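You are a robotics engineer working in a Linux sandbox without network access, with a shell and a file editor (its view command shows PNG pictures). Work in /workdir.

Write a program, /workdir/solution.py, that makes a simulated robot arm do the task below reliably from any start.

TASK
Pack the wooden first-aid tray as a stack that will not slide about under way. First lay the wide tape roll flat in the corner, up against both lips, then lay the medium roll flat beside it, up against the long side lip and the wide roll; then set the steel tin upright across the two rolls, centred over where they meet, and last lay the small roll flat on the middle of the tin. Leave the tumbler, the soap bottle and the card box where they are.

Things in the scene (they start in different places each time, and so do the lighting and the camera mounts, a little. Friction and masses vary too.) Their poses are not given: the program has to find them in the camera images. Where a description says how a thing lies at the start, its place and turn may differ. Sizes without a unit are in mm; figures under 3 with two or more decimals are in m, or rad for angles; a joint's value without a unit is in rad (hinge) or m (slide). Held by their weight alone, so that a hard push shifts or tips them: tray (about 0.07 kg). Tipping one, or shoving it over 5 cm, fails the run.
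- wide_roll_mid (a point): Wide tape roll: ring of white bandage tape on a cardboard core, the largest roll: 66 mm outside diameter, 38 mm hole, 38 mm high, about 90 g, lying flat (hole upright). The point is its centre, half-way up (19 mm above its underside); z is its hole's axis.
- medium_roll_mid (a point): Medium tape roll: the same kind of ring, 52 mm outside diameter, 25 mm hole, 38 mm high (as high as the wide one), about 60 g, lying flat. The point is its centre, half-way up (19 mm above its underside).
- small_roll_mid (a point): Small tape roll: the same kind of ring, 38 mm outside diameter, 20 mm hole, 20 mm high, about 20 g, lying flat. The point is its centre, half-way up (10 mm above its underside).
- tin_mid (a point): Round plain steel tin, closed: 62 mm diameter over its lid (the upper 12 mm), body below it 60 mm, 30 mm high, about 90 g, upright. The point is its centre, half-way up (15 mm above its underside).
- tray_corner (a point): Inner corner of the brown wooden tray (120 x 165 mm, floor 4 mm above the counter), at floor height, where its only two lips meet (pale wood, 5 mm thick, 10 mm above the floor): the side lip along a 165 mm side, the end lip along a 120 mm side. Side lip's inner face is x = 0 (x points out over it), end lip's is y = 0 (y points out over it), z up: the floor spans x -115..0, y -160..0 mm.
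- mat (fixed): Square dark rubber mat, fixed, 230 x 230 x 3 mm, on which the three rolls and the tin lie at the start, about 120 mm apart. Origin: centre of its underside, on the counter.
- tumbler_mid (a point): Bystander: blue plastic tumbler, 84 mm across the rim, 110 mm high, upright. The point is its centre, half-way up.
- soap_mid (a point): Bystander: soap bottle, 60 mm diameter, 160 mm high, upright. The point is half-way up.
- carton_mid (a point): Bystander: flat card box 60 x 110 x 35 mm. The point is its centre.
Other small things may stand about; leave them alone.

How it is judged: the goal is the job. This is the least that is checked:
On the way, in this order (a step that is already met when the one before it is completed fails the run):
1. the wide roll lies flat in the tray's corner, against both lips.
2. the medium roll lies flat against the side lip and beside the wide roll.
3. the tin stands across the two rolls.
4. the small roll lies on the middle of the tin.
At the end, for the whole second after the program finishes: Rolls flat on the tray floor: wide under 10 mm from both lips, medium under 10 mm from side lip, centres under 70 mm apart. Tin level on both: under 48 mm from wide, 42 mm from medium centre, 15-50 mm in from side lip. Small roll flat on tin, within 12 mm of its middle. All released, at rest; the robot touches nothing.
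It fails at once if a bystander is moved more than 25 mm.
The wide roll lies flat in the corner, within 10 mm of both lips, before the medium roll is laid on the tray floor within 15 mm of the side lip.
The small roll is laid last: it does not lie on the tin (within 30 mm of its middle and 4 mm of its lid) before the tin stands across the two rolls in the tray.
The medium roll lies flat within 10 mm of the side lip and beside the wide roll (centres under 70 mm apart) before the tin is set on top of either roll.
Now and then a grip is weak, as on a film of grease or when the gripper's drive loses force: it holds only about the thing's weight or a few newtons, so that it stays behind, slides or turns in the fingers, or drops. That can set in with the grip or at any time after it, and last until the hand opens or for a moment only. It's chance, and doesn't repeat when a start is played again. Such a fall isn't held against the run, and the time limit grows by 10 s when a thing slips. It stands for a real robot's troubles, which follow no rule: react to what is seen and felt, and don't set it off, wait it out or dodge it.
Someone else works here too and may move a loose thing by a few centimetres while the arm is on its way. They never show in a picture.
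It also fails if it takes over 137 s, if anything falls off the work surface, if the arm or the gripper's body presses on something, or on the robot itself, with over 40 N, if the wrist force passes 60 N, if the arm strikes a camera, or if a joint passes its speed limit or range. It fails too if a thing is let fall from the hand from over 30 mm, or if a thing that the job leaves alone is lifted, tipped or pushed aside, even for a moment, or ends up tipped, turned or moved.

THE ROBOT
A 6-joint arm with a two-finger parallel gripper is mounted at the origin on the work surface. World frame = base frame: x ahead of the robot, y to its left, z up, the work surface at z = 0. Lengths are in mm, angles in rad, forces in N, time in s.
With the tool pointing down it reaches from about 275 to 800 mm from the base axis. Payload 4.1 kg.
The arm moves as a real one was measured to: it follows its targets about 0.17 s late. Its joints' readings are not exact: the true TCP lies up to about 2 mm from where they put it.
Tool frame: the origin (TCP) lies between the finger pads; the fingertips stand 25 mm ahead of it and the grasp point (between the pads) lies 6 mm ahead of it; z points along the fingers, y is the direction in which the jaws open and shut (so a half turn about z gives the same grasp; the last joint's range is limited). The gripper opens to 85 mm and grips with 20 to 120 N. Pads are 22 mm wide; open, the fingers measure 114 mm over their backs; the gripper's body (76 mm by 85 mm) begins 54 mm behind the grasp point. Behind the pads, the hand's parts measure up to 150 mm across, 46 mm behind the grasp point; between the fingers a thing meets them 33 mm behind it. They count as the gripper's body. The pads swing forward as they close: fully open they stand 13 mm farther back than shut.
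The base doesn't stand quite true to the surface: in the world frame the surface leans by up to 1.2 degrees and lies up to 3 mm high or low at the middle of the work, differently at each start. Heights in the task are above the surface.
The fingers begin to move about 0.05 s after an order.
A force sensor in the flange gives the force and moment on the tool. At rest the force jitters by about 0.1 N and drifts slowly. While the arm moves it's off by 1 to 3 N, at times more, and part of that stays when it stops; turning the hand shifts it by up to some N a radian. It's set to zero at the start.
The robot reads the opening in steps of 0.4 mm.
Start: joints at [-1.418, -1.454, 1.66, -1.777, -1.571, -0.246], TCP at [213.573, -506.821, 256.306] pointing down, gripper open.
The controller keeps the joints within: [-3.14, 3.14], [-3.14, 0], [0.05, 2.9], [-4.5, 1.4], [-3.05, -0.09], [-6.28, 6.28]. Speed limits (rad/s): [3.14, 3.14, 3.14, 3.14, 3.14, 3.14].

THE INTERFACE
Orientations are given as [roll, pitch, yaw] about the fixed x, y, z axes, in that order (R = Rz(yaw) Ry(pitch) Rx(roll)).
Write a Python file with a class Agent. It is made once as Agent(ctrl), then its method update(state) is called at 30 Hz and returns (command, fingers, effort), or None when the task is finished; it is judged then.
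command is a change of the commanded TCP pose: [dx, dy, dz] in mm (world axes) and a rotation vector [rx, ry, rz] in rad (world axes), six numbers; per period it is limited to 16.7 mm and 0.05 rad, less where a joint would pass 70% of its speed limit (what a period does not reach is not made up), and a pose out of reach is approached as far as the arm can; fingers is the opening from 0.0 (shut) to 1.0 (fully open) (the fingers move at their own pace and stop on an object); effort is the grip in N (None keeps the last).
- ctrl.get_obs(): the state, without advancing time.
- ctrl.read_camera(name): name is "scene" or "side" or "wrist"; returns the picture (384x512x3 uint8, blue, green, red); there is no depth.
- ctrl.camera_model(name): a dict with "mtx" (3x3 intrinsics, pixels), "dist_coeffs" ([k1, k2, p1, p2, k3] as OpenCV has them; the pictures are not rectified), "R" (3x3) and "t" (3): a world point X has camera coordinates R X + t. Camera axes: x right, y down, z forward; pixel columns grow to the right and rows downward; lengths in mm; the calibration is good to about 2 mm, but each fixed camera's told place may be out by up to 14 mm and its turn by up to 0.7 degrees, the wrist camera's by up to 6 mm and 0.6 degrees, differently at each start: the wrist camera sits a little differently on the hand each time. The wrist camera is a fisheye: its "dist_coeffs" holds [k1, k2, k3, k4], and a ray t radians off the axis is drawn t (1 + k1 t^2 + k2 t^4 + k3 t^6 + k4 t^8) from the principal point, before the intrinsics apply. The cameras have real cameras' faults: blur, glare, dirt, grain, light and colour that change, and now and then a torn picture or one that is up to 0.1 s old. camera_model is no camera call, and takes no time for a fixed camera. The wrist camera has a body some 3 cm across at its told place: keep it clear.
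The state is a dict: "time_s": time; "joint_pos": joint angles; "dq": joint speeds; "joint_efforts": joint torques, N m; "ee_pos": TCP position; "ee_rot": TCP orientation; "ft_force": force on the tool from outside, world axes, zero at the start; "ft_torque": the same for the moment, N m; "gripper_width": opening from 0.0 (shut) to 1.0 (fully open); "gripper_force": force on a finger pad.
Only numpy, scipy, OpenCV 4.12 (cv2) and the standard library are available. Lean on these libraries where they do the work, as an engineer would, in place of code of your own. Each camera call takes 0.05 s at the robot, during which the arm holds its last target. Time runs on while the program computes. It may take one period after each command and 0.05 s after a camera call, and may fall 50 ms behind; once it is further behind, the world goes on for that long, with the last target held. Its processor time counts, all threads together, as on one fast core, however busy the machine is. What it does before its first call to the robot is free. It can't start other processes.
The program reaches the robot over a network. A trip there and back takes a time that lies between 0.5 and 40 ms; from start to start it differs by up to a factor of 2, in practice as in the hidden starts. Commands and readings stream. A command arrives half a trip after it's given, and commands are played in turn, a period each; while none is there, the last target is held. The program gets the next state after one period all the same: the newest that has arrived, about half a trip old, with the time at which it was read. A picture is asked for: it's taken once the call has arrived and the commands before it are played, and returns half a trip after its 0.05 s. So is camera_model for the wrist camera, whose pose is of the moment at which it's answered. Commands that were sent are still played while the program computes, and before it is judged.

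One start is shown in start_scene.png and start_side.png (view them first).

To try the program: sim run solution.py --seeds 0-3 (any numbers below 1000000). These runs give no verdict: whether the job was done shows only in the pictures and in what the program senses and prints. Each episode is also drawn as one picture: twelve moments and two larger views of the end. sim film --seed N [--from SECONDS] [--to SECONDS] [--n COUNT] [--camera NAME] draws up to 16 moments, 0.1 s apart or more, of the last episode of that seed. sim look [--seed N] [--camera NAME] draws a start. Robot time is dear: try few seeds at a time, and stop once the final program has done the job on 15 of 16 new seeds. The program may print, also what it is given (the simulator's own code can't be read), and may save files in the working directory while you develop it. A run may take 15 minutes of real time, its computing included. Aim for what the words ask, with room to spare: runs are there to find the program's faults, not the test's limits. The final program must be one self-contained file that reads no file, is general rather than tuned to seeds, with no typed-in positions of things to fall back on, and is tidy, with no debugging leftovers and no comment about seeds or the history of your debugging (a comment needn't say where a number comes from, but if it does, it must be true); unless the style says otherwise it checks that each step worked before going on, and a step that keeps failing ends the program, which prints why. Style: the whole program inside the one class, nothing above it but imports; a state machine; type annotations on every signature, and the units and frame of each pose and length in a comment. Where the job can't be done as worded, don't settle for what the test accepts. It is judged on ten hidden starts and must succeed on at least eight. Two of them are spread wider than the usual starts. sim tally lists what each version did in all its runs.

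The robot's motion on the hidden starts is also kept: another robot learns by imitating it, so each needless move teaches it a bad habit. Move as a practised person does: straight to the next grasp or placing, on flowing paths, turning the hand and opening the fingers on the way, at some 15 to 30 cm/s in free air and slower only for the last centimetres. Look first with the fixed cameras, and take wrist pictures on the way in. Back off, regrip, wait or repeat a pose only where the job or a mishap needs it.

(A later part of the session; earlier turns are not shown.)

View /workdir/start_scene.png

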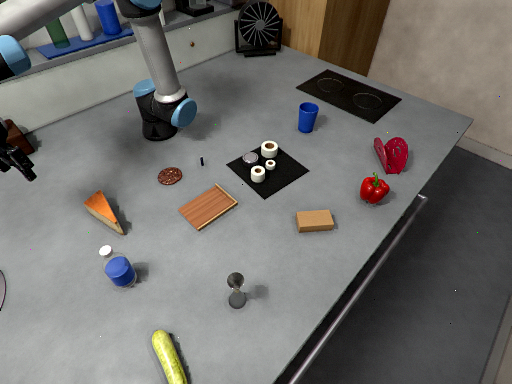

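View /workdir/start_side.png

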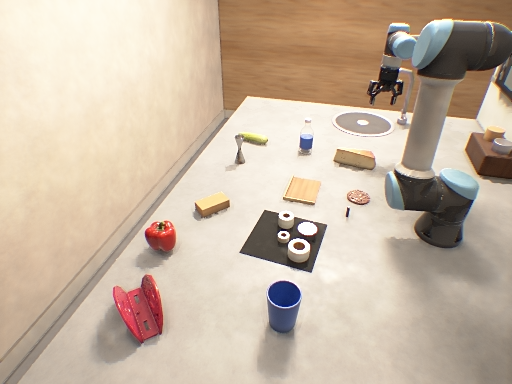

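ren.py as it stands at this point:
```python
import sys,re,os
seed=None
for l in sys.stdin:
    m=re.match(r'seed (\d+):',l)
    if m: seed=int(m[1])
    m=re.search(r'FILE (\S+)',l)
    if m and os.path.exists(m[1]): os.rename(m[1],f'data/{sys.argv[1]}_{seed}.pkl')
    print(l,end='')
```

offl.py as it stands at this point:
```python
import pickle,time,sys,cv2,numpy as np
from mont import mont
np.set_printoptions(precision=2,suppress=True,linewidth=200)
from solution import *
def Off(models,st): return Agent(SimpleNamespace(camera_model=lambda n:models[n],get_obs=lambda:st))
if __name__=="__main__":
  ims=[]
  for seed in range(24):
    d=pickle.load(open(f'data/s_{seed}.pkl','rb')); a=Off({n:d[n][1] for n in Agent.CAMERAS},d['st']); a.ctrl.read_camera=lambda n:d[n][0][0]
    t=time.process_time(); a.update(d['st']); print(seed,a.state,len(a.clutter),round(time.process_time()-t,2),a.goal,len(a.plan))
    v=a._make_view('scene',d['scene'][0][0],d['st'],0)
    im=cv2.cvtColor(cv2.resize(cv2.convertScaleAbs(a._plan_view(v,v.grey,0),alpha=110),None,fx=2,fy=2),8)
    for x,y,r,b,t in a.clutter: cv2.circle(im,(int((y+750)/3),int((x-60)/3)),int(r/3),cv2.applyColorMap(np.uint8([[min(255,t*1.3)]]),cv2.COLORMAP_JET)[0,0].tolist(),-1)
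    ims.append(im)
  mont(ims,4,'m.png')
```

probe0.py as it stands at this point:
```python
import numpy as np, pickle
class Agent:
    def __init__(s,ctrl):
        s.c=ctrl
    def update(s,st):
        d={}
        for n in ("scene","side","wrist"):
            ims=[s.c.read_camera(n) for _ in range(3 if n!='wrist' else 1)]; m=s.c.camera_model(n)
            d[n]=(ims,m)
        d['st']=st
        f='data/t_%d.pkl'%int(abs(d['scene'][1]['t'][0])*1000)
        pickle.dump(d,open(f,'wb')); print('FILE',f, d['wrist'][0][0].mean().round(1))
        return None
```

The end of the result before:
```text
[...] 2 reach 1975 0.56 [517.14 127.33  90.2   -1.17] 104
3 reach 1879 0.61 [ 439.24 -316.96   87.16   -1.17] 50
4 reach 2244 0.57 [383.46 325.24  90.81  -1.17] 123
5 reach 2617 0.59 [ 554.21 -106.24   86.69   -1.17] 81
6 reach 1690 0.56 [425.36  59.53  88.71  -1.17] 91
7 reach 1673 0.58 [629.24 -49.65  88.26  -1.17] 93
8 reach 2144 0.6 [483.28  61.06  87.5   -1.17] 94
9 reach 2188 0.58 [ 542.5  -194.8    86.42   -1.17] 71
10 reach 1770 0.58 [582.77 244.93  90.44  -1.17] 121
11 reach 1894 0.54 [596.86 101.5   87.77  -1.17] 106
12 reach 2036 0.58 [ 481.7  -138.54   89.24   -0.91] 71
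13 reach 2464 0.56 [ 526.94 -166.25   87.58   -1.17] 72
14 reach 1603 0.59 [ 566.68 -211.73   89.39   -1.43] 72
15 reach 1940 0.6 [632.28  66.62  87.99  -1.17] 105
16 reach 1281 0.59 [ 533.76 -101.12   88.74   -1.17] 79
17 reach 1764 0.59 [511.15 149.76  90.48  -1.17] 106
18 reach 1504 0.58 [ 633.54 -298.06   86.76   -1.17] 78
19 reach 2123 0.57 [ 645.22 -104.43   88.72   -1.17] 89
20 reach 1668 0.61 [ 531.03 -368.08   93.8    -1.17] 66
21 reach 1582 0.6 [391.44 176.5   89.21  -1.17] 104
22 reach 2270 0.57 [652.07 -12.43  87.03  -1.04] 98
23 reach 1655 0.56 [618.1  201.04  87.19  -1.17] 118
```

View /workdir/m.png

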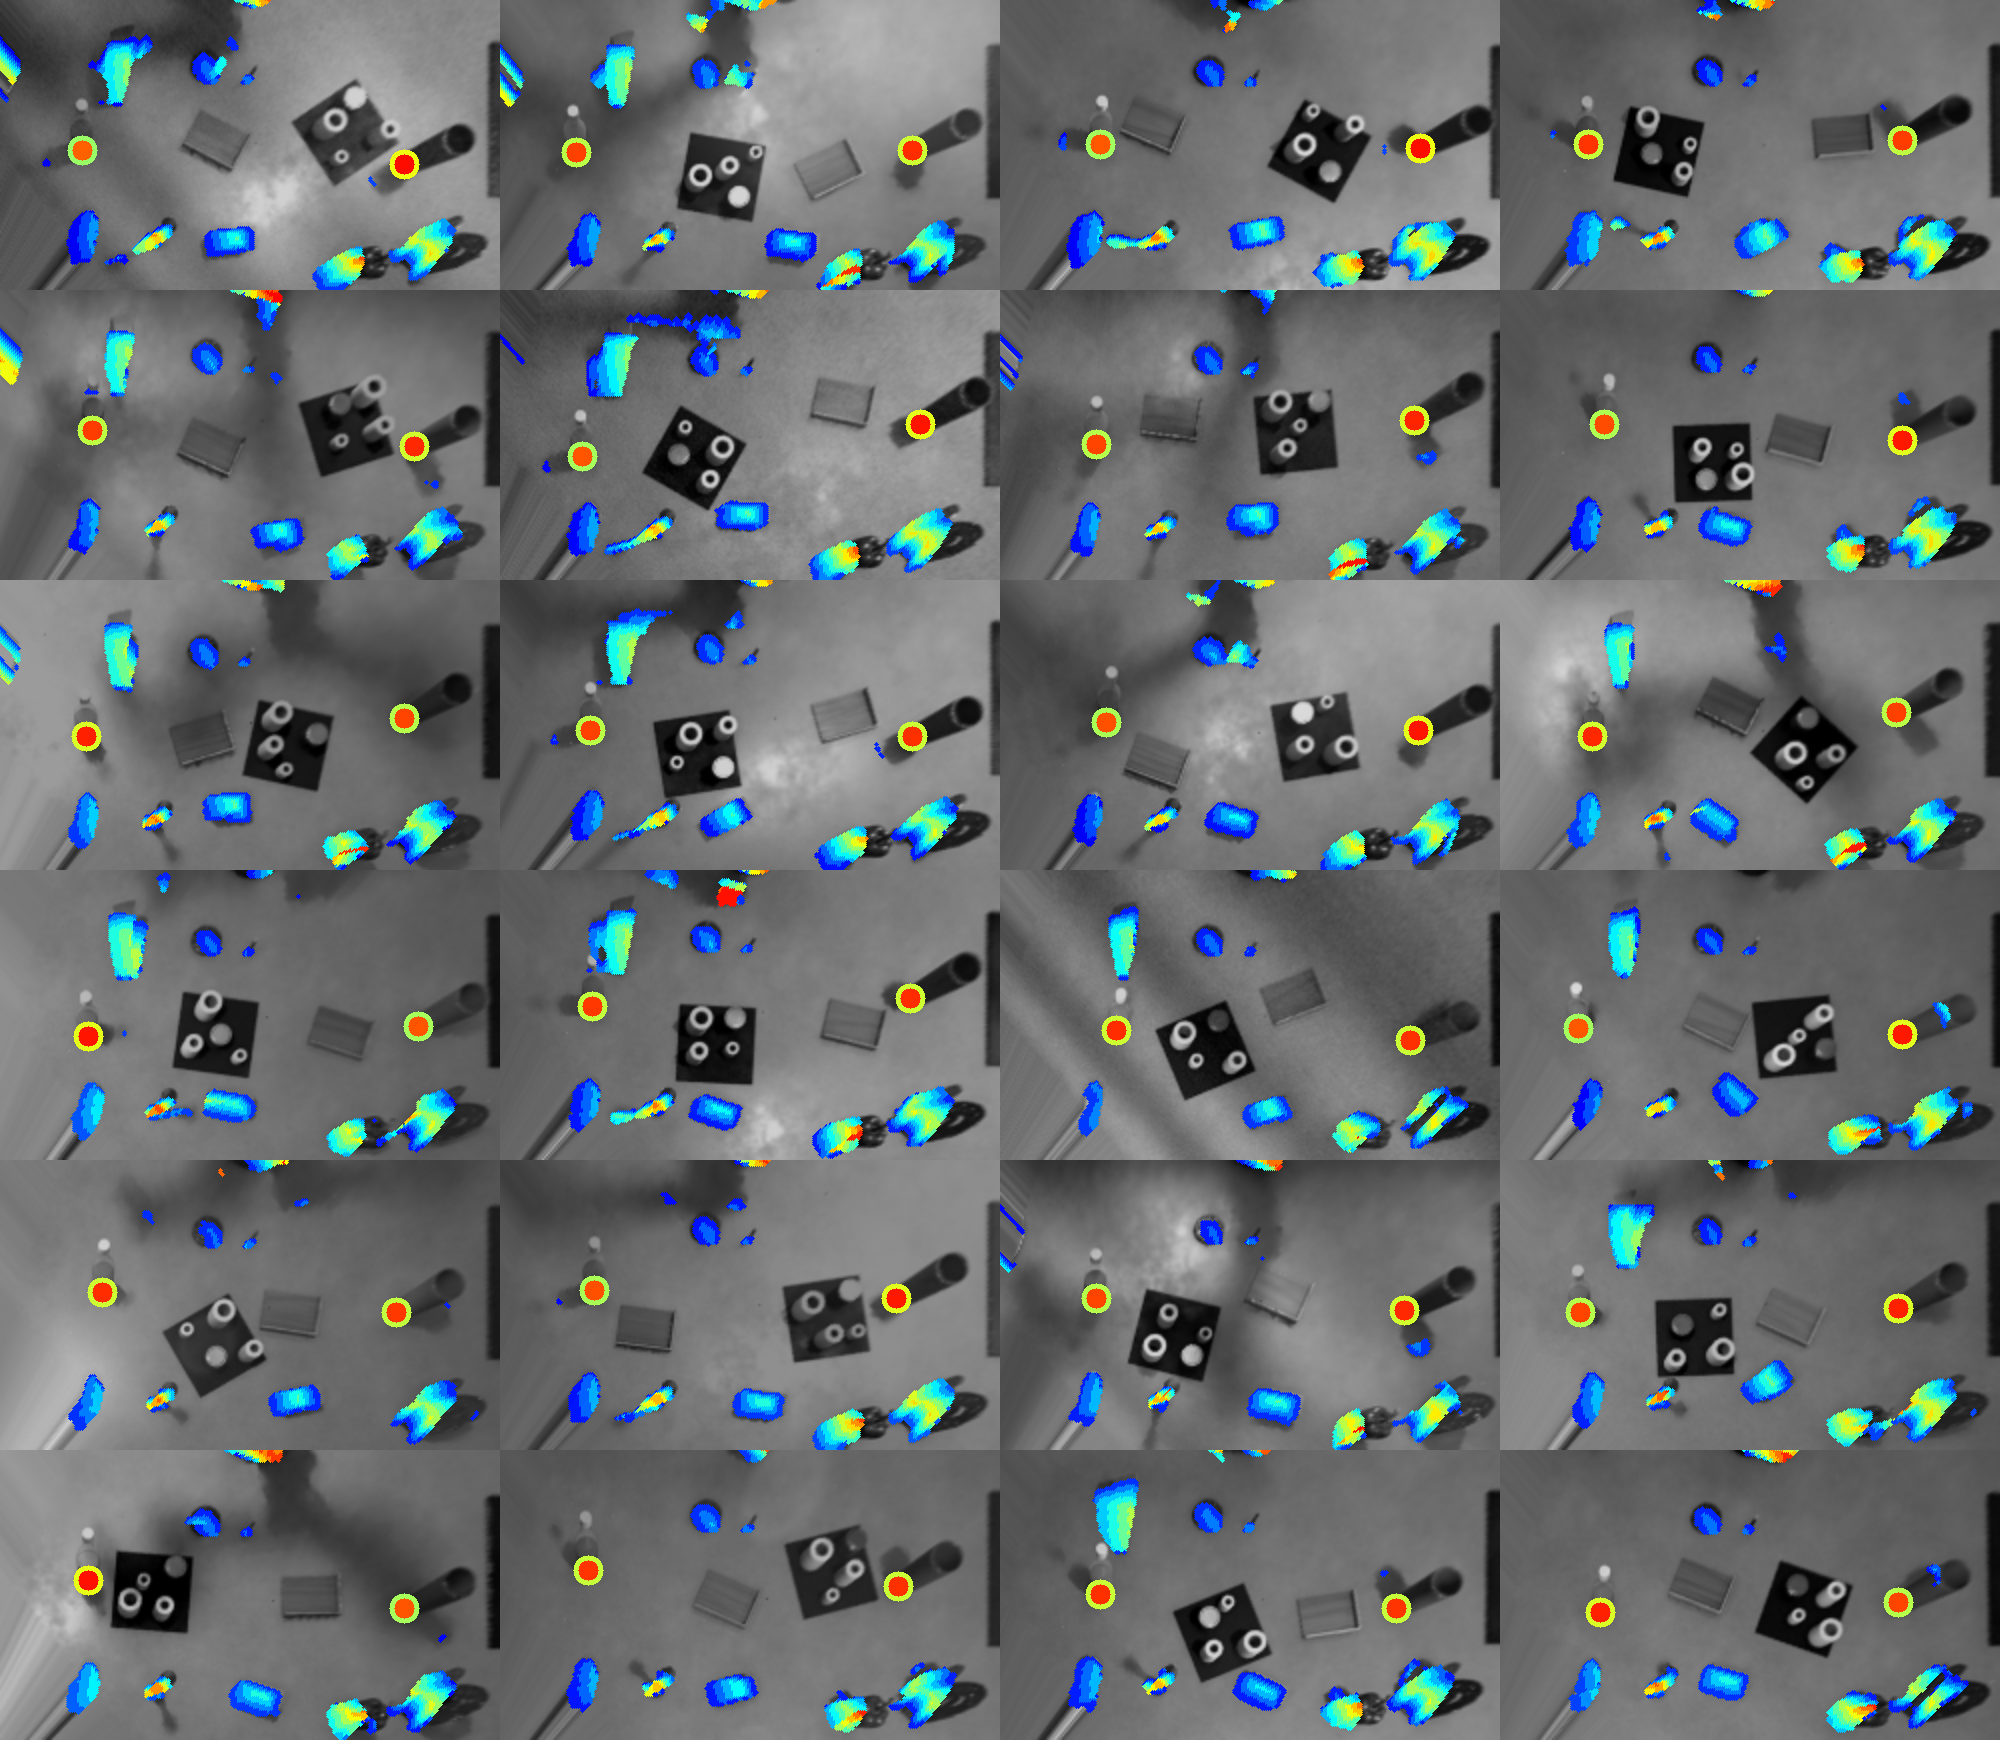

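```bash
cd /workdir; cat > tail.py <<'E'


import pickle, traceback
Base = Agent
class Rec:
    def __init__(s,c): s.c=c; s.ev=[]
    def get_obs(s): o=s.c.get_obs(); s.ev.append(('obs',o)); return o
    def read_camera(s,n): o=s.c.read_camera(n); s.ev.append(('cam',o,n)); return o
    def camera_model(s,n): o=s.c.camera_model(n); s.ev.append(('model',o,n)); return o
class Agent(Base):
    def __init__(s,c):
        np.set_printoptions(precision=1,suppress=True,linewidth=200)
        s.tr=[]; s.fits=[]; s.views=[]; s.fus=[]; super().__init__(Rec(c))
    def _make_view(s,n,p,o,v):
        r=super()._make_view(n,p,o,v); r.i=len(s.views); s.views.append((n,p,o,v,s.state,s.thing,s.belief.copy(),s.belief_cov.copy(),list(s.spots),dict(s.yaws))); return r
    def _edges(s,*a): s.le=super()._edges(*a); return s.le
    def _fit(s,v,n,o,r):
        f=super()._fit(v,n,o,r); s.fits.append((v.i,n,s.le.pixels-s._project(v,o),f)); return f
    def _fuse(s,n,S,prior,sp):
        miss=[(v.i,px-s._project(v,prior if n=='on hand' else s._world(prior)),s._project(v,prior+v.velocity*.01)-s._project(v,prior),px) for v,px,_ in S]
        r=super()._fuse(n,S,prior,sp); s.fus.append((s.fits[-1][1] if s.fits else n,n,miss,prior.copy(),None if r is None else r.copy())); return r
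    def update(s,st):
        old=s.state; h=s.held
        try: r=super().update(st)
        except Exception: traceback.print_exc(); print(traceback.format_exc()); r=None
        s.tr.append((st,s.pose.copy(),s.state,s.thing,s.opening))
        if s.state!=old:
            x=''
            if s.state=='lay': x=f'held {h} -> {s.held}'
            if s.state=='release' and h is not None: x=f"dz {s.pose[2]+h[2]-s._world(s.target)[2]:.1f}"
            if s.state=='grasp': x=f"{s.spots[s.thing]} corr {(s.goal-s.pose)}"
            if s.state in('grasp','lay','release','recover','right'): print(f"{st['time_s']:.1f} {s.state} {s.thing} {x}")
        if r is None:
            if 'tray' in s.spots: print('END',{n[:3]:s._turn(-s.yaws['tray'])@(s.spots[n]-s.spots['tray'])-np.r_[s.TRAY_CORNER,0] for n in s.THINGS if n in s.spots})
            f='data/t_%d.pkl'%int(abs(s.cameras['scene'].centre[0])*1000)
            pickle.dump(dict(ev=s.ctrl.ev,tr=s.tr,fits=s.fits,views=s.views,fus=s.fus,belief=s.belief),open(f,'wb')); print('FILE',f)
        return r
E
cat > run.sh <<'E'
cd /workdir; cat solution.py tail.py > dev.py; sim run dev.py --seeds $1 | python3 ren.py r | grep -v -e FILE -e printed: | sed 's/(forces smoothed.*limit)//'
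E
bash run.sh 2
```

```text
seed 2: ran (52.35 s, 3.09 s of it while the program computed)
  peaks : {'wrist_N': 44.92, 'joint_speed': 0.24}; upsets: ['tray was moved 19 mm at 6.8 s']
    4.1 grasp wide roll [513.8 121.6   3.2] corr [ -3.3  -5.5 -53.6   0. ]
    8.5 lay wide roll held [ -0.1   0.4 -35.4] -> [ -0.1   0.4 -35.4]
    9.6 release wide roll dz 0.6
    13.0 grasp medium roll [455.1 264.9   3.2] corr [  0.2   0.4 -49.    0. ]
    17.4 lay medium roll held [  1.2  -0.1 -36.5] -> [  1.2  -0.1 -36.5]
    18.7 release medium roll dz 0.8
    22.1 grasp tin [585.7 200.3   2.8] corr [  0.3   0.2 -53.1   0. ]
    26.2 lay tin held [ -5.7   0.5 -22.5] -> [ -5.7   0.5 -22.5]
    26.9 release tin dz 2.0
    The tin is not in its place; picking it up again.
    27.9 grasp tin [ 477.1 -317.8   42. ] corr [  0.9   2.  -51.5   0. ]
    29.9 lay tin held [ -4.3   0.5 -17.4] -> [ -4.3   0.5 -17.4]
    30.7 release tin dz 7.0
    34.0 grasp small roll [402.  160.5   3. ] corr [ -0.    0.2 -39.4   0. ]
    37.8 lay small roll held [  1.6  -0.2 -28.8] -> [  1.6  -0.2 -28.8]
    38.6 release small roll dz 1.1
    The tin is not in its place; picking it up again.
    The tin is no longer where it was.
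    40.4 recover tin 
    The tin is not in its place; picking it up again.
    42.6 grasp tin [ 483.7 -388.1    4. ] corr [  0.7  -2.6 -63.2   0. ]
    The tin is not between the pads.
    44.4 recover tin 
    The medium roll is not in its place; picking it up again.
    The medium roll is no longer where it was.
    47.0 recover medium roll 
    Stopped: the medium roll is nowhere to be seen lying flat.
    END {'wid': array([-33.5, -36.1,   4. ]), 'tin': array([ 103.3, -278.6,    0.1]), 'sma': array([-25.2, -69.8,  73.4])}
seed 2 drawn, picture: /workdir/pics/film_33_2.png
1 run
```

```bash
cd /workdir; cat > fits.py <<'E'
from offl import *
seed=sys.argv[1]; d=pickle.load(open(f'data/r_{seed}.pkl','rb'))
a=Off({e[2]:e[1] for e in d['ev'] if e[0]=='model'},d['ev'][0][1]); ims=[];S=160
names=sys.argv[2].split(',') if len(sys.argv)>2 and sys.argv[2] else None
t0,t1=(map(float,sys.argv[3:5]) if len(sys.argv)>3 else (0,999))
for i,n,px,f in d['fits']:
    cam,p,o,v,state=d['views'][i][:5]
    if f is None or (names and n[:3] not in names) or not t0<=o['time_s']<=t1: continue
    im=cv2.remap(p,*a.cameras[cam].maps,cv2.INTER_CUBIC); mid=(px.max(0)+px.min(0))/2
    k=S/(2*max(np.abs(px-mid).max()+6,14)); c=f.pixel+mid
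    M=np.array([[k,0,S/2-k*c[0]],[0,k,S/2-k*c[1]]]); im=cv2.warpAffine(im,M,(S,S),flags=cv2.INTER_CUBIC)
    for q in (px+f.pixel)*k+M[:,2]: cv2.circle(im,tuple(q.round().astype(int)),1,(0,0,255),-1)
    cv2.putText(im,f'{cam[:2]} {n[:4]} {f.share:.2f} {o["time_s"]:.1f}',(2,12),0,.45,(0,255,0)); ims.append(im)
mont(ims[:144],12,'m.png')
E
python3 fits.py 2 "" 1 41
cat > tr.py <<'E'
from offl import *
d=pickle.load(open(f'data/r_{sys.argv[1]}.pkl','rb'))
for st,p,s,th,op in d['tr'][::int(sys.argv[4]) if len(sys.argv)>4 else 1]:
    if float(sys.argv[2])<=st['time_s']<=float(sys.argv[3]): print(f"{st['time_s']:.2f} {s} cmd{p.round(1)} ee{st['ee_pos'].round(1)} F{st['ft_force'].round(1)} w {st['gripper_width']*85:.1f} gf {st['gripper_force']:.1f}")
E
python3 tr.py 2 3.4 6.2 2; python3 tr.py 2 8 10.5 2
```

View /workdir/m.png

View /workdir/pics/film_33_2.png

```text
3.45 reach cmd[501.3  94.1 104.2  -1.2] ee[484.7  58.  115.2] F[-0.4  0.6  0.2] w 85.0 gf 0.0
3.52 reach cmd[505.3 102.5 101.4  -1.2] ee[490.2  69.8 111.7] F[1.  0.9 0.7] w 85.0 gf 0.0
3.58 reach cmd[508.8 109.9  98.9  -1.2] ee[495.3  80.6 108.4] F[ 0.4 -0.3  0.5] w 85.0 gf 0.0
3.65 reach cmd[511.7 116.   96.7  -1.2] ee[499.9  90.4 105.3] F[ 0.1 -1.1 -0.1] w 85.0 gf 0.0
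3.72 reach cmd[514.1 120.8  94.8  -1.2] ee[504.   99.1 102.5] F[-0.2 -0.9  0.5] w 85.0 gf 0.0
3.78 reach cmd[515.7 124.4  93.2  -1.2] ee[507.5 106.7  99.9] F[-0.8  0.7  0.6] w 85.0 gf 0.0
3.85 reach cmd[516.8 126.5  91.9  -1.2] ee[510.5 113.1  97.6] F[-0.4  0.1  1.3] w 85.0 gf 0.0
3.98 reach cmd[517.1 127.3  91.   -1.2] ee[514.5 121.8  94.1] F[ 0.5  0.5 -0.2] w 85.0 gf 0.0
4.12 grasp cmd[517.  127.1  90.1  -1.2] ee[516.3 125.6  92.3] F[-0.1 -0.7  0.4] w 85.0 gf 0.0
4.25 grasp cmd[516.4 126.1  87.7  -1.2] ee[516.9 126.9  91.2] F[-0.1 -0.3  0.2] w 85.0 gf 0.0
4.32 grasp cmd[515.4 124.5  83.7  -1.2] ee[517.  127.   90.7] F[ 0.1 -0.1  0.8] w 85.0 gf 0.0
4.38 grasp cmd[514.5 122.9  78.3  -1.2] ee[516.8 126.6  89.5] F[ 0.1 -0.2  0.8] w 85.0 gf 0.0
4.45 grasp cmd[513.9 121.8  72.   -1.2] ee[516.3 125.8  87.1] F[0.4 0.6 0.9] w 85.0 gf 0.0
4.52 grasp cmd[513.8 121.6  65.1  -1.2] ee[515.6 124.6  83.5] F[-0.6  0.1  1.6] w 85.0 gf 0.0
4.58 grasp cmd[513.8 121.6  58.1  -1.2] ee[514.9 123.3  78.5] F[-0.1  0.   0.8] w 85.0 gf 0.0
4.65 grasp cmd[513.8 121.6  51.4  -1.2] ee[514.4 122.5  72.7] F[ 0.2 -0.8  1. ] w 85.0 gf 0.0
4.72 grasp cmd[513.8 121.6  45.5  -1.2] ee[514.2 122.1  66.4] F[ 0.7 -0.7  1.3] w 85.0 gf 0.0
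4.78 grasp cmd[513.8 121.6  40.8  -1.2] ee[514.  121.8  59.8] F[0.4 0.  0.1] w 85.0 gf 0.0
4.85 grasp cmd[513.8 121.6  37.6  -1.2] ee[513.9 121.7  53.4] F[ 0.3  0.4 -0.3] w 85.0 gf 0.0
4.92 grasp cmd[513.8 121.6  36.5  -1.2] ee[513.8 121.7  47.7] F[-0.  -0.6 -0.4] w 85.0 gf 0.0
4.98 grasp cmd[513.8 121.6  36.5  -1.2] ee[513.8 121.6  43. ] F[-0.1 -0.5 -1.4] w 85.0 gf 0.0
5.05 grasp cmd[513.8 121.6  36.5  -1.2] ee[513.7 121.6  39.9] F[-0.5 -0.  -0.3] w 85.0 gf 0.0
5.12 grasp cmd[513.8 121.6  36.5  -1.2] ee[513.7 121.6  38.1] F[-0.  -0.6 -0.2] w 85.0 gf 0.0
5.33 grasp cmd[513.8 121.6  36.5  -1.2] ee[513.7 121.6  37. ] F[-9.6 -1.6 16.3] w 65.0 gf 29.0
5.39 carry cmd[513.8 121.6  36.8  -1.2] ee[513.7 121.6  37. ] F[-9.7 -1.7 16. ] w 65.0 gf 29.1
5.46 carry cmd[513.7 121.3  39.3  -1.2] ee[513.7 121.6  37. ] F[-9.6 -1.5 16.2] w 65.0 gf 29.1
5.53 carry cmd[513.4 118.9  43.7  -1.2] ee[513.7 121.6  37.1] F[-6.4 -1.2  9.1] w 65.0 gf 30.8
5.59 carry cmd[512.8 114.2  49.4  -1.2] ee[513.6 121.5  37.8] F[-0.4  0.7 -1.4] w 65.0 gf 33.4
5.66 carry cmd[511.9 107.3  55.8  -1.2] ee[513.4 120.4  40.1] F[-0.   0.4 -2. ] w 65.0 gf 33.5
5.72 carry cmd[510.7  98.5  62.1  -1.2] ee[513.1 117.9  43.9] F[ 0.7  0.3 -1.1] w 65.0 gf 33.5
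5.79 carry cmd[509.4  87.9  67.8  -1.2] ee[512.6 113.5  48.9] F[ 0.3  1.3 -2. ] w 65.0 gf 33.5
5.86 carry cmd[507.8  75.8  72.2  -1.2] ee[511.9 107.1  54.6] F[-0.3 -0.6 -1.3] w 65.0 gf 33.5
5.92 carry cmd[506.   62.1  74.7  -1.2] ee[510.9  98.9  60.4] F[-0.7 -0.4 -0.7] w 65.0 gf 33.5
5.99 carry cmd[504.   47.2  75.1  -1.2] ee[509.7  88.9  65.7] F[ 0.1  0.9 -1.3] w 65.0 gf 33.5
6.06 carry cmd[501.9  31.1  75.1  -1.2] ee[508.3  77.2  69.9] F[-0.6  0.3  0.7] w 65.0 gf 33.5
6.12 carry cmd[499.7  14.1  75.1  -1.2] ee[506.7  64.1  72.5] F[ 0.2  0.6 -0.4] w 65.0 gf 33.5
6.19 carry cmd[497.4  -3.7  75.1  -1.2] ee[504.8  49.6  73.9] F[-0.3  0.6 -0.8] w 65.0 gf 33.5
8.04 carry cmd[ 475.  -279.1   57.2   -1.2] ee[ 464.6 -272.2   57.3] F[-0.5  0.8 -0.9] w 65.0 gf 33.5
8.11 carry cmd[ 477.5 -280.7   57.3   -1.2] ee[ 467.3 -274.    57.1] F[ 0.3  0.3 -0.1] w 65.0 gf 33.5
8.18 carry cmd[ 477.8 -280.9   57.3   -1.2] ee[ 470.6 -276.2   57.2] F[-0.3 -0.4 -1. ] w 65.0 gf 33.5
8.24 carry cmd[ 477.8 -280.9   57.3   -1.2] ee[ 473.7 -278.2   57.2] F[-0.2  0.1 -1.3] w 65.0 gf 33.5
8.38 carry cmd[ 477.8 -280.9   57.4   -1.2] ee[ 476.8 -280.3   57.2] F[-0.2 -0.2 -1. ] w 65.0 gf 33.5
8.52 lay cmd[ 477.9 -281.2   56.2   -1.2] ee[ 477.6 -280.7   57.2] F[ 0.1 -0.2 -1.1] w 65.0 gf 33.5
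8.58 lay cmd[ 477.9 -281.9   53.3   -1.2] ee[ 477.7 -280.8   57.2] F[-0.1  0.  -1.3] w 65.0 gf 33.5
8.65 lay cmd[ 477.9 -282.6   49.2   -1.2] ee[ 477.8 -281.    56.8] F[ 0.1 -0.2 -0.8] w 65.0 gf 33.5
8.72 lay cmd[ 477.9 -283.2   44.8   -1.2] ee[ 477.8 -281.4   55.4] F[ 0.1 -0.1 -1.1] w 65.0 gf 33.5
8.78 lay cmd[ 477.9 -283.2   40.7   -1.2] ee[ 477.9 -281.9   52.9] F[ 0.  -0.4 -0.9] w 65.0 gf 33.5
8.85 lay cmd[ 478.1 -283.2   37.7   -1.2] ee[ 477.9 -282.4   49.4] F[-0.2 -0.1 -0.3] w 65.0 gf 33.5
8.92 lay cmd[ 479.4 -282.7   36.6   -1.2] ee[ 477.9 -282.8   45.5] F[-0.  -0.3 -1.1] w 65.0 gf 33.5
8.98 lay cmd[ 481.3 -281.9   36.6   -1.2] ee[ 478.  -282.9   42. ] F[-0.2 -0.3 -0.9] w 65.0 gf 33.5
9.05 lay cmd[ 483.4 -281.    35.8   -1.2] ee[ 478.5 -282.8   39.3] F[-0.2 -0.6 -1. ] w 65.0 gf 33.5
9.12 lay cmd[ 485.1 -280.4   35.    -1.2] ee[ 479.6 -282.4   37.8] F[-0.2 -0.2 -0.5] w 65.0 gf 33.5
9.18 lay cmd[ 485.8 -280.1   34.2   -1.2] ee[ 481.2 -281.8   36.8] F[ 0.1 -0.4 -1.4] w 65.0 gf 33.5
9.25 lay cmd[ 485.8 -280.1   33.4   -1.2] ee[ 482.9 -281.2   35.9] F[-0.2 -0.1 -1.2] w 65.0 gf 33.5
9.32 lay cmd[ 485.8 -280.1   32.6   -1.2] ee[ 484.2 -280.7   35.1] F[-0.4 -0.5 -0.9] w 65.0 gf 33.5
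9.38 lay cmd[ 485.8 -280.1   31.8   -1.2] ee[ 485.  -280.3   34.3] F[-0.7 -0.4 -0.4] w 65.0 gf 33.5
9.45 lay cmd[ 485.8 -280.1   31.    -1.2] ee[ 485.4 -280.2   33.5] F[-0.4 -0.2 -0.8] w 65.0 gf 33.5
9.52 lay cmd[ 485.8 -280.1   31.6   -1.2] ee[ 485.6 -280.1   32.7] F[-1.7 -0.3  3.3] w 65.0 gf 34.2
9.58 release cmd[ 485.8 -280.1   32.7   -1.2] ee[ 485.9 -280.4   32.4] F[-2.8  1.4 14.6] w 65.0 gf 34.5
9.65 release cmd[ 485.8 -280.1   32.7   -1.2] ee[ 486.1 -280.5   32.5] F[-1.9  0.2 10.6] w 65.0 gf 34.1
9.72 release cmd[ 485.8 -280.1   32.7   -1.2] ee[ 485.8 -280.1   32.2] F[-0.  -0.2  0.5] w 73.0 gf 0.0
9.92 reach cmd[ 485.8 -280.1   35.    -1.2] ee[ 485.8 -280.1   32.6] F[-0.3 -0.4  0.1] w 82.1 gf 0.0
9.98 reach cmd[ 485.8 -280.1   41.1   -1.2] ee[ 485.8 -280.1   32.7] F[-0.5 -0.2  0. ] w 82.1 gf 0.0
10.05 reach cmd[ 485.8 -280.1   50.1   -1.2] ee[ 485.7 -280.    33.6] F[-0.1 -0.2 -0. ] w 82.1 gf 0.0
10.12 reach cmd[ 485.8 -279.8   61.    -1.2] ee[ 485.7 -280.    36.5] F[ 0.2 -0.7 -1.6] w 82.1 gf 0.0
10.18 reach cmd[ 485.7 -277.8   72.6   -1.2] ee[ 485.7 -280.    42. ] F[-0.6 -1.  -1.3] w 82.1 gf 0.0
10.25 reach cmd[ 485.5 -274.    83.9   -1.2] ee[ 485.7 -279.9   49.9] F[ 0.  -1.7 -0.8] w 82.1 gf 0.0
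10.32 reach cmd[ 485.1 -268.3   94.    -1.2] ee[ 485.8 -279.2   59.6] F[ 0.5 -0.9 -1.5] w 82.1 gf 0.0
10.38 reach cmd[ 484.7 -261.   101.7   -1.2] ee[ 485.8 -277.2   70.2] F[-0.5 -0.3 -0. ] w 82.1 gf 0.0
10.45 reach cmd[ 484.2 -252.   106.    -1.2] ee[ 485.6 -273.6   80.8] F[-0.2 -0.7 -0.2] w 82.1 gf 0.0
```

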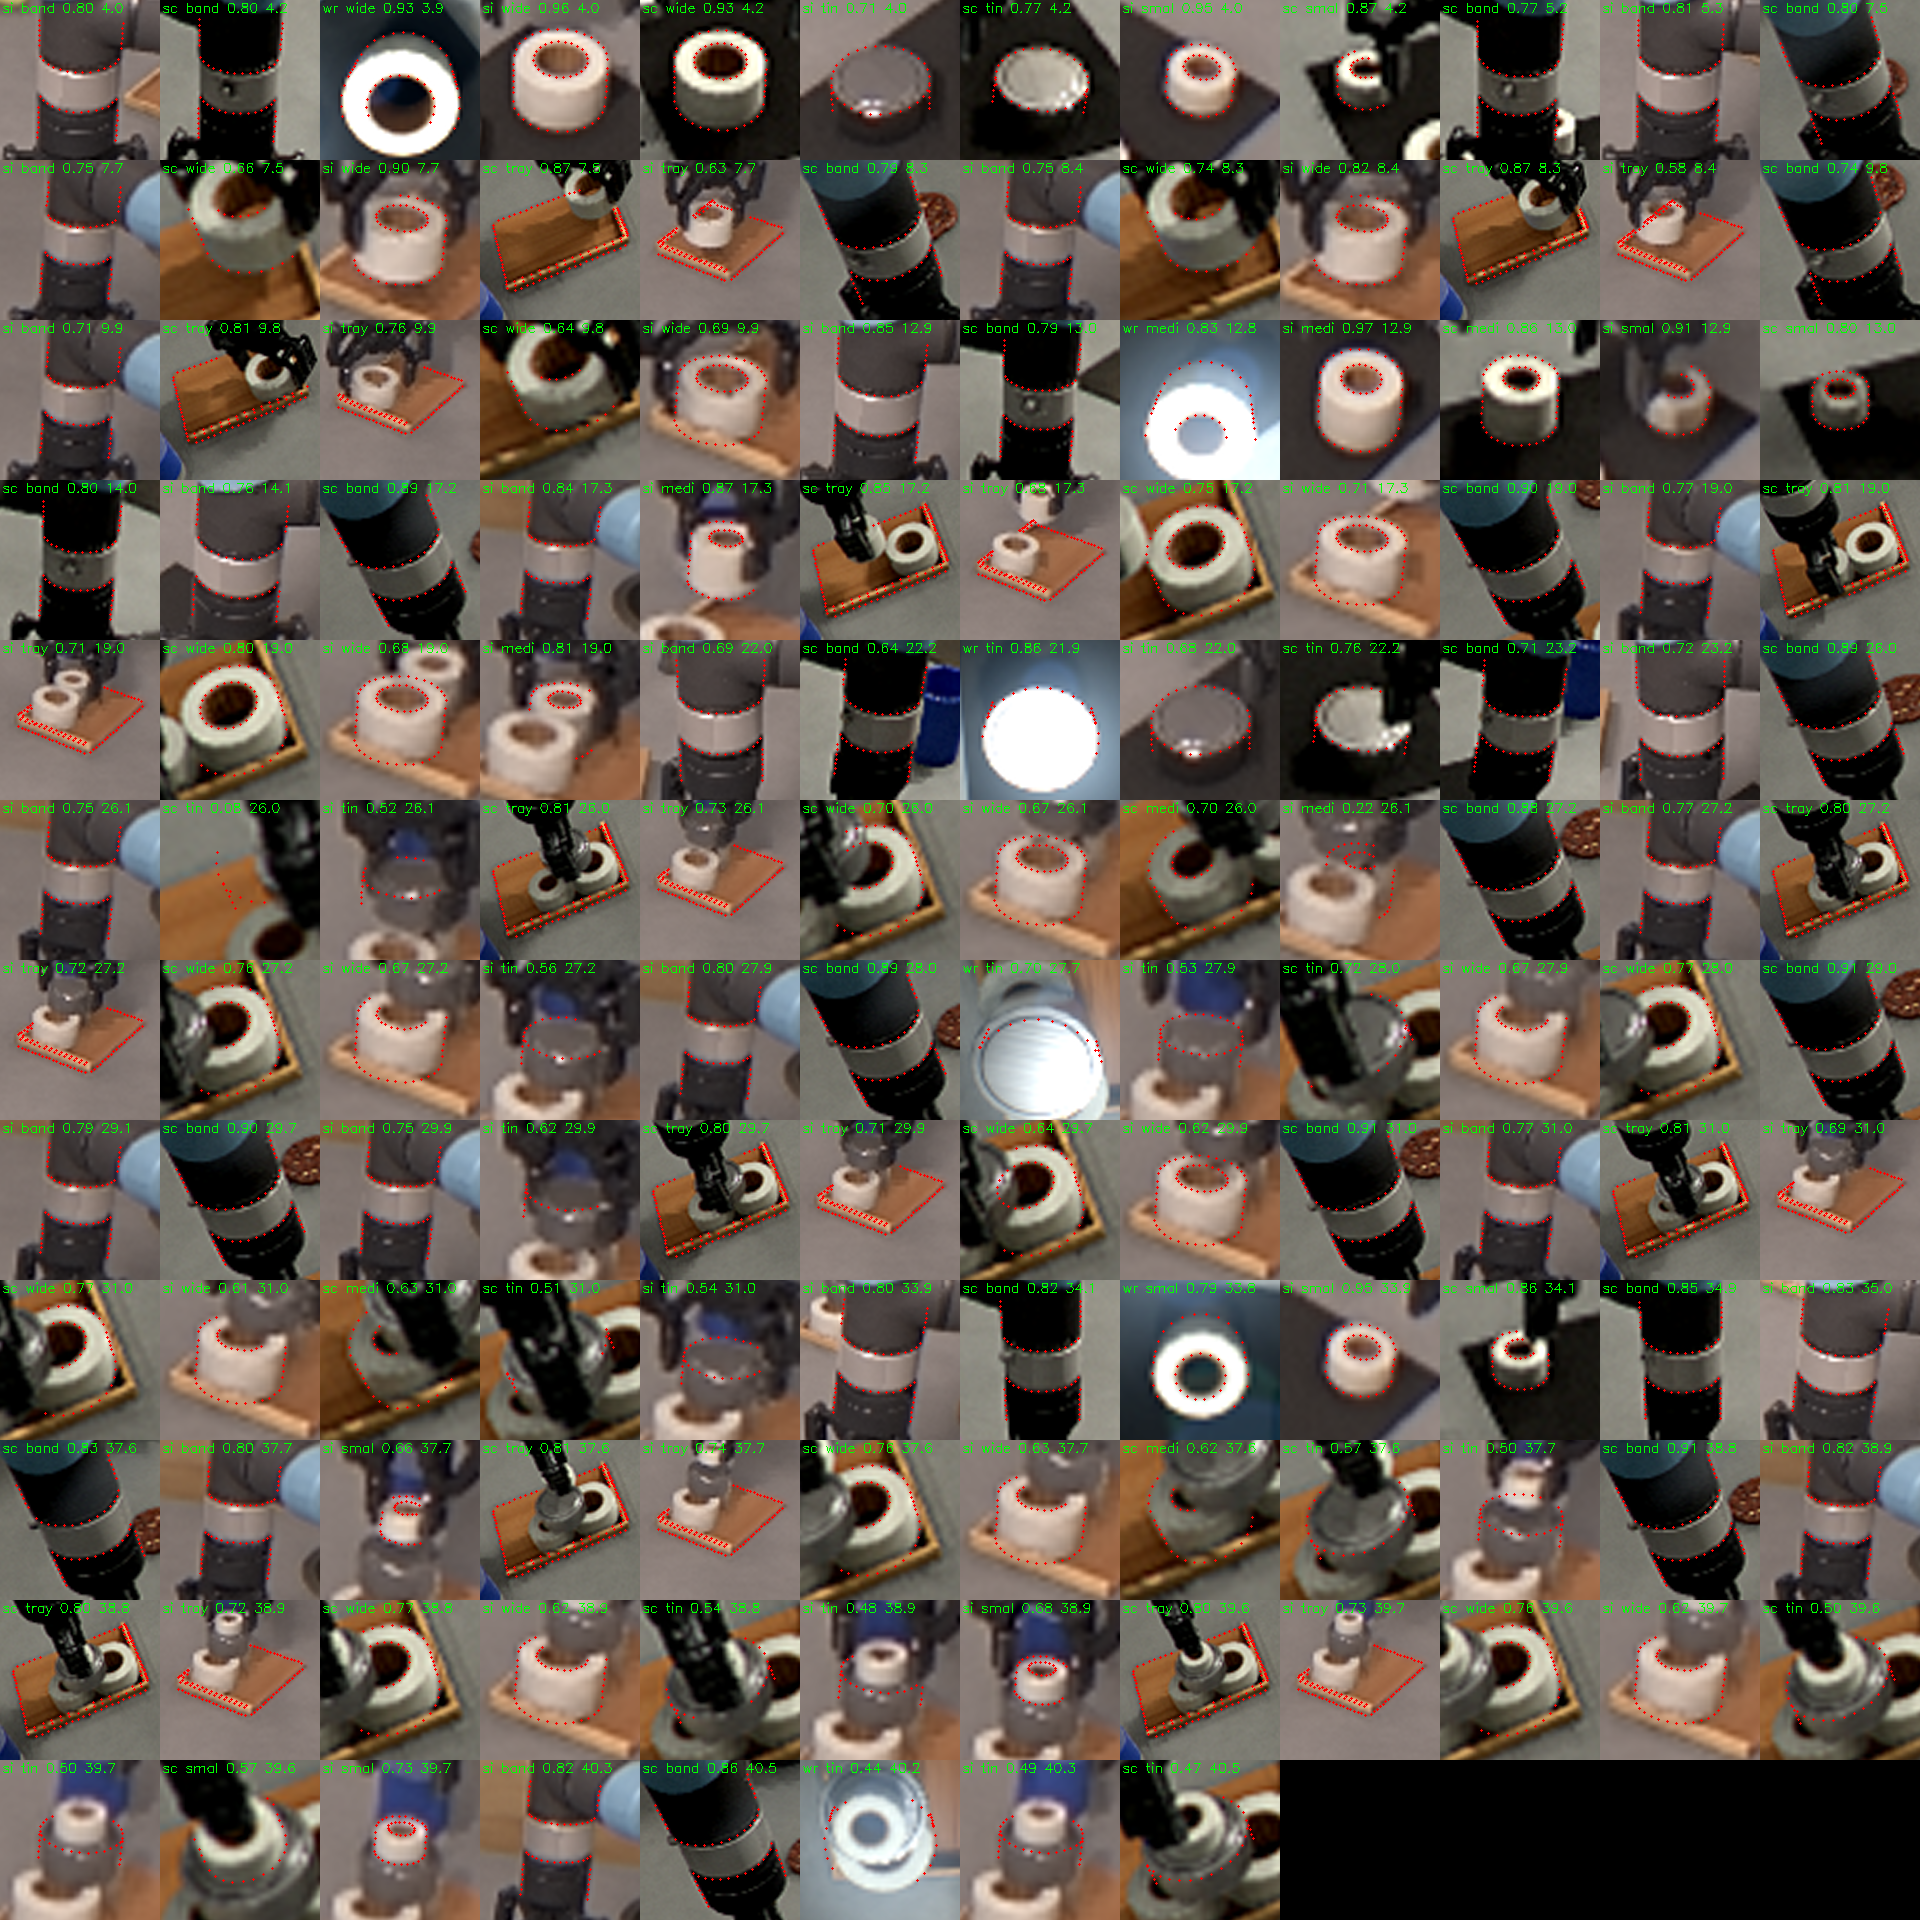

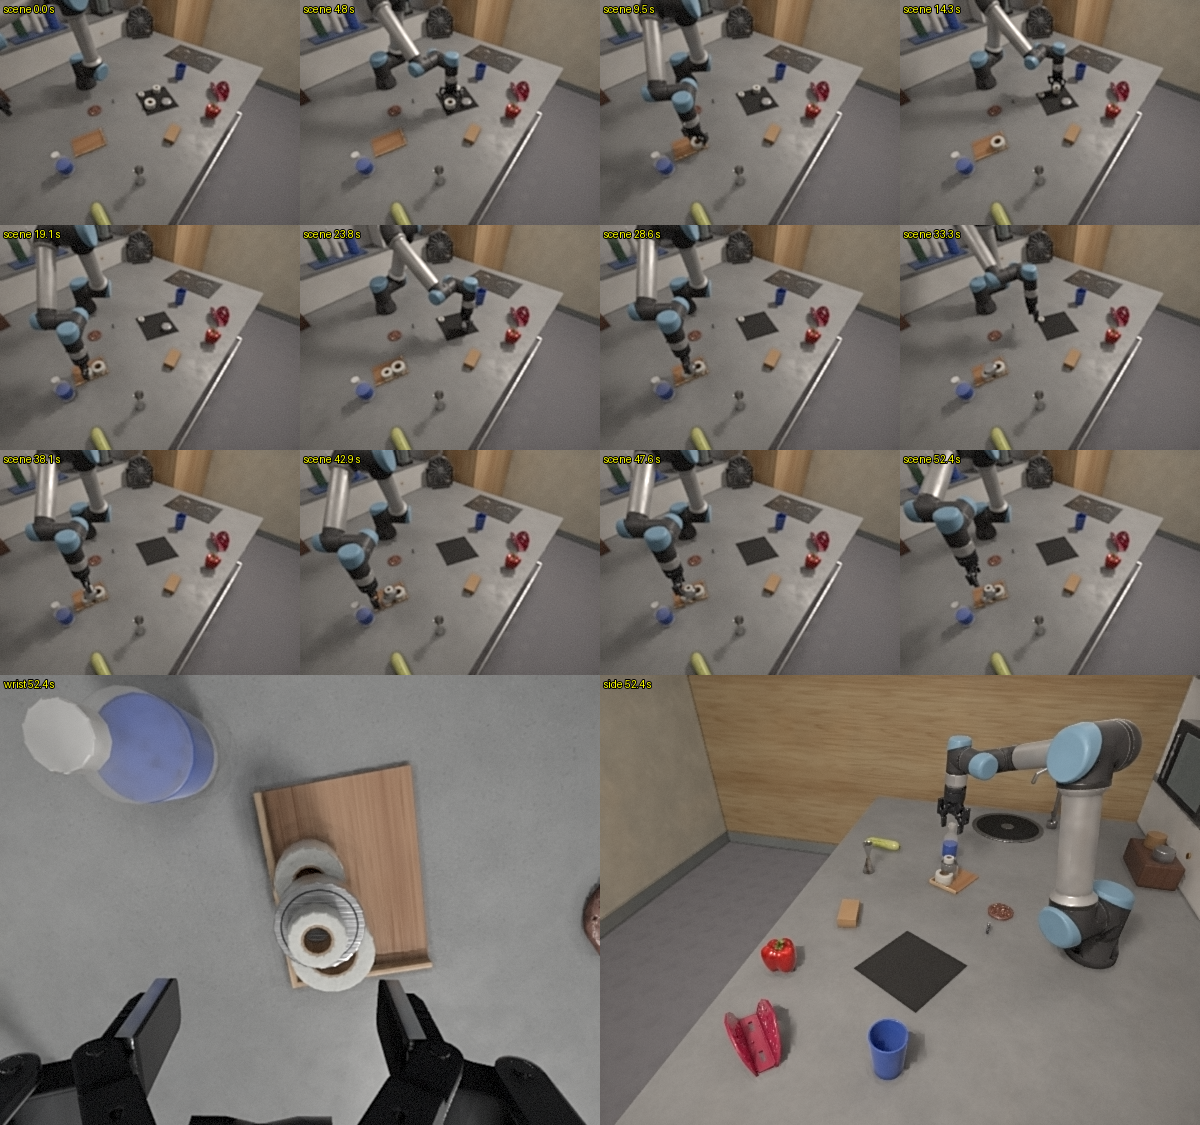

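```bash
cd /workdir; cat > an.py <<'E'
from offl import *
d=pickle.load(open(f'data/r_{sys.argv[1]}.pkl','rb'))
import itertools
for k,g in itertools.groupby(d['tr'],lambda t:t[2:4]):
    g=list(g); F=[np.linalg.norm(t[0]['ft_force']) for t in g]
    if max(F)>15: print(k,round(g[np.argmax(F)][0]['time_s'],1),g[np.argmax(F)][0]['ft_force'])
for last,n,miss,prior,r in d['fus']:
    if last=='band':
        for i,m,v,_ in miss: print(d['views'][i][0],d['views'][i][4],round(d['views'][i][2]['time_s'],1),m,'v10ms',v)
E
python3 an.py 2 | head -50
```

```text
('grasp', 'wide roll') 5.3 [-11.07  -1.42  18.72]
('carry', 'wide roll') 5.4 [-9.84 -1.6  16.19]
('release', 'wide roll') 9.6 [-3.08  1.45 14.71]
('grasp', 'medium roll') 14.1 [-6.18 -2.53 20.89]
('lay', 'medium roll') 18.7 [-4.72  0.88 14.43]
('release', 'medium roll') 18.8 [-5.25  2.07 18.85]
('release', 'tin') 27.0 [-5.27  2.75 18.47]
('lay', 'tin') 30.7 [-9.26  6.27 40.  ]
('release', 'tin') 30.7 [-9.92  7.6  47.88]
('grasp', 'small roll') 35.0 [-5.42 -1.36 15.31]
('release', 'small roll') 38.6 [-4.74  2.9  16.79]
('grasp', 'tin') 44.2 [-5.56  2.92 37.2 ]
('recover', 'tin') 44.5 [ 0.73 -1.66 24.4 ]
side reach 4.0 [-1.01 -0.01] v10ms [-0.08  0.09]
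scene reach 4.2 [ 1.35 -1.52] v10ms [0.04 0.02]
scene grasp 5.2 [ 0.1  -0.34] v10ms [-0.    0.03]
side grasp 5.3 [-0.13 -0.12] v10ms [0.   0.01]
scene carry 7.5 [ 1.18 -0.42] v10ms [-0.31  0.3 ]
side carry 7.7 [-0.1  -0.06] v10ms [0.02 0.03]
scene carry 8.3 [ 0.68 -0.63] v10ms [0.01 0.1 ]
side carry 8.4 [0.26 0.14] v10ms [-0.02 -0.01]
scene release 9.8 [-0.07 -0.02] v10ms [-0.   -0.01]
side release 9.9 [0.52 0.1 ] v10ms [ 0. -0.]
side reach 12.9 [ 0.24 -1.5 ] v10ms [-0.02  0.18]
scene reach 13.0 [-0.14 -0.1 ] v10ms [0.02 0.03]
scene grasp 14.0 [-0.02 -0.24] v10ms [-0.    0.03]
side grasp 14.1 [0.09 0.45] v10ms [-0.    0.02]
scene carry 17.2 [ 0.42 -0.01] v10ms [-0.22  0.3 ]
side carry 17.3 [ 0.03 -0.04] v10ms [-0.    0.03]
scene release 19.0 [0.22 0.04] v10ms [-0.   -0.01]
side release 19.0 [ 0.12 -0.07] v10ms [ 0. -0.]
side reach 22.0 [-0.11  0.13] v10ms [-0.06  0.15]
scene reach 22.2 [-0.68 -0.02] v10ms [0.03 0.04]
scene grasp 23.2 [-0.39 -0.08] v10ms [-0.    0.03]
side grasp 23.2 [-0.28 -0.29] v10ms [-0.    0.02]
scene carry 26.0 [0.09 0.22] v10ms [-0.28  0.27]
side carry 26.1 [ 0.17 -0.09] v10ms [0.02 0.03]
scene release 27.2 [0.16 0.09] v10ms [-0.   -0.01]
side release 27.2 [0.19 0.07] v10ms [ 0. -0.]
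side reach 27.9 [0.09 0.72] v10ms [ 0.02 -0.17]
scene reach 28.0 [0.17 0.15] v10ms [-0.09 -0.15]
scene grasp 29.0 [0.13 0.08] v10ms [0.02 0.04]
side grasp 29.1 [ 0.2  -0.11] v10ms [-0.    0.01]
scene carry 29.7 [0.1  0.04] v10ms [ 0.06 -0.12]
side carry 29.9 [ 0.15 -0.02] v10ms [-0.01 -0.03]
scene release 31.0 [ 0.15 -0.04] v10ms [-0.01 -0.02]
side release 31.0 [0.15 0.04] v10ms [ 0.   -0.01]
side reach 33.9 [-0.12  0.2 ] v10ms [-0.01  0.24]
scene reach 34.1 [ 0.03 -0.19] v10ms [0.03 0.09]
scene grasp 34.9 [-0.06 -0.19] v10ms [0.   0.03]
```

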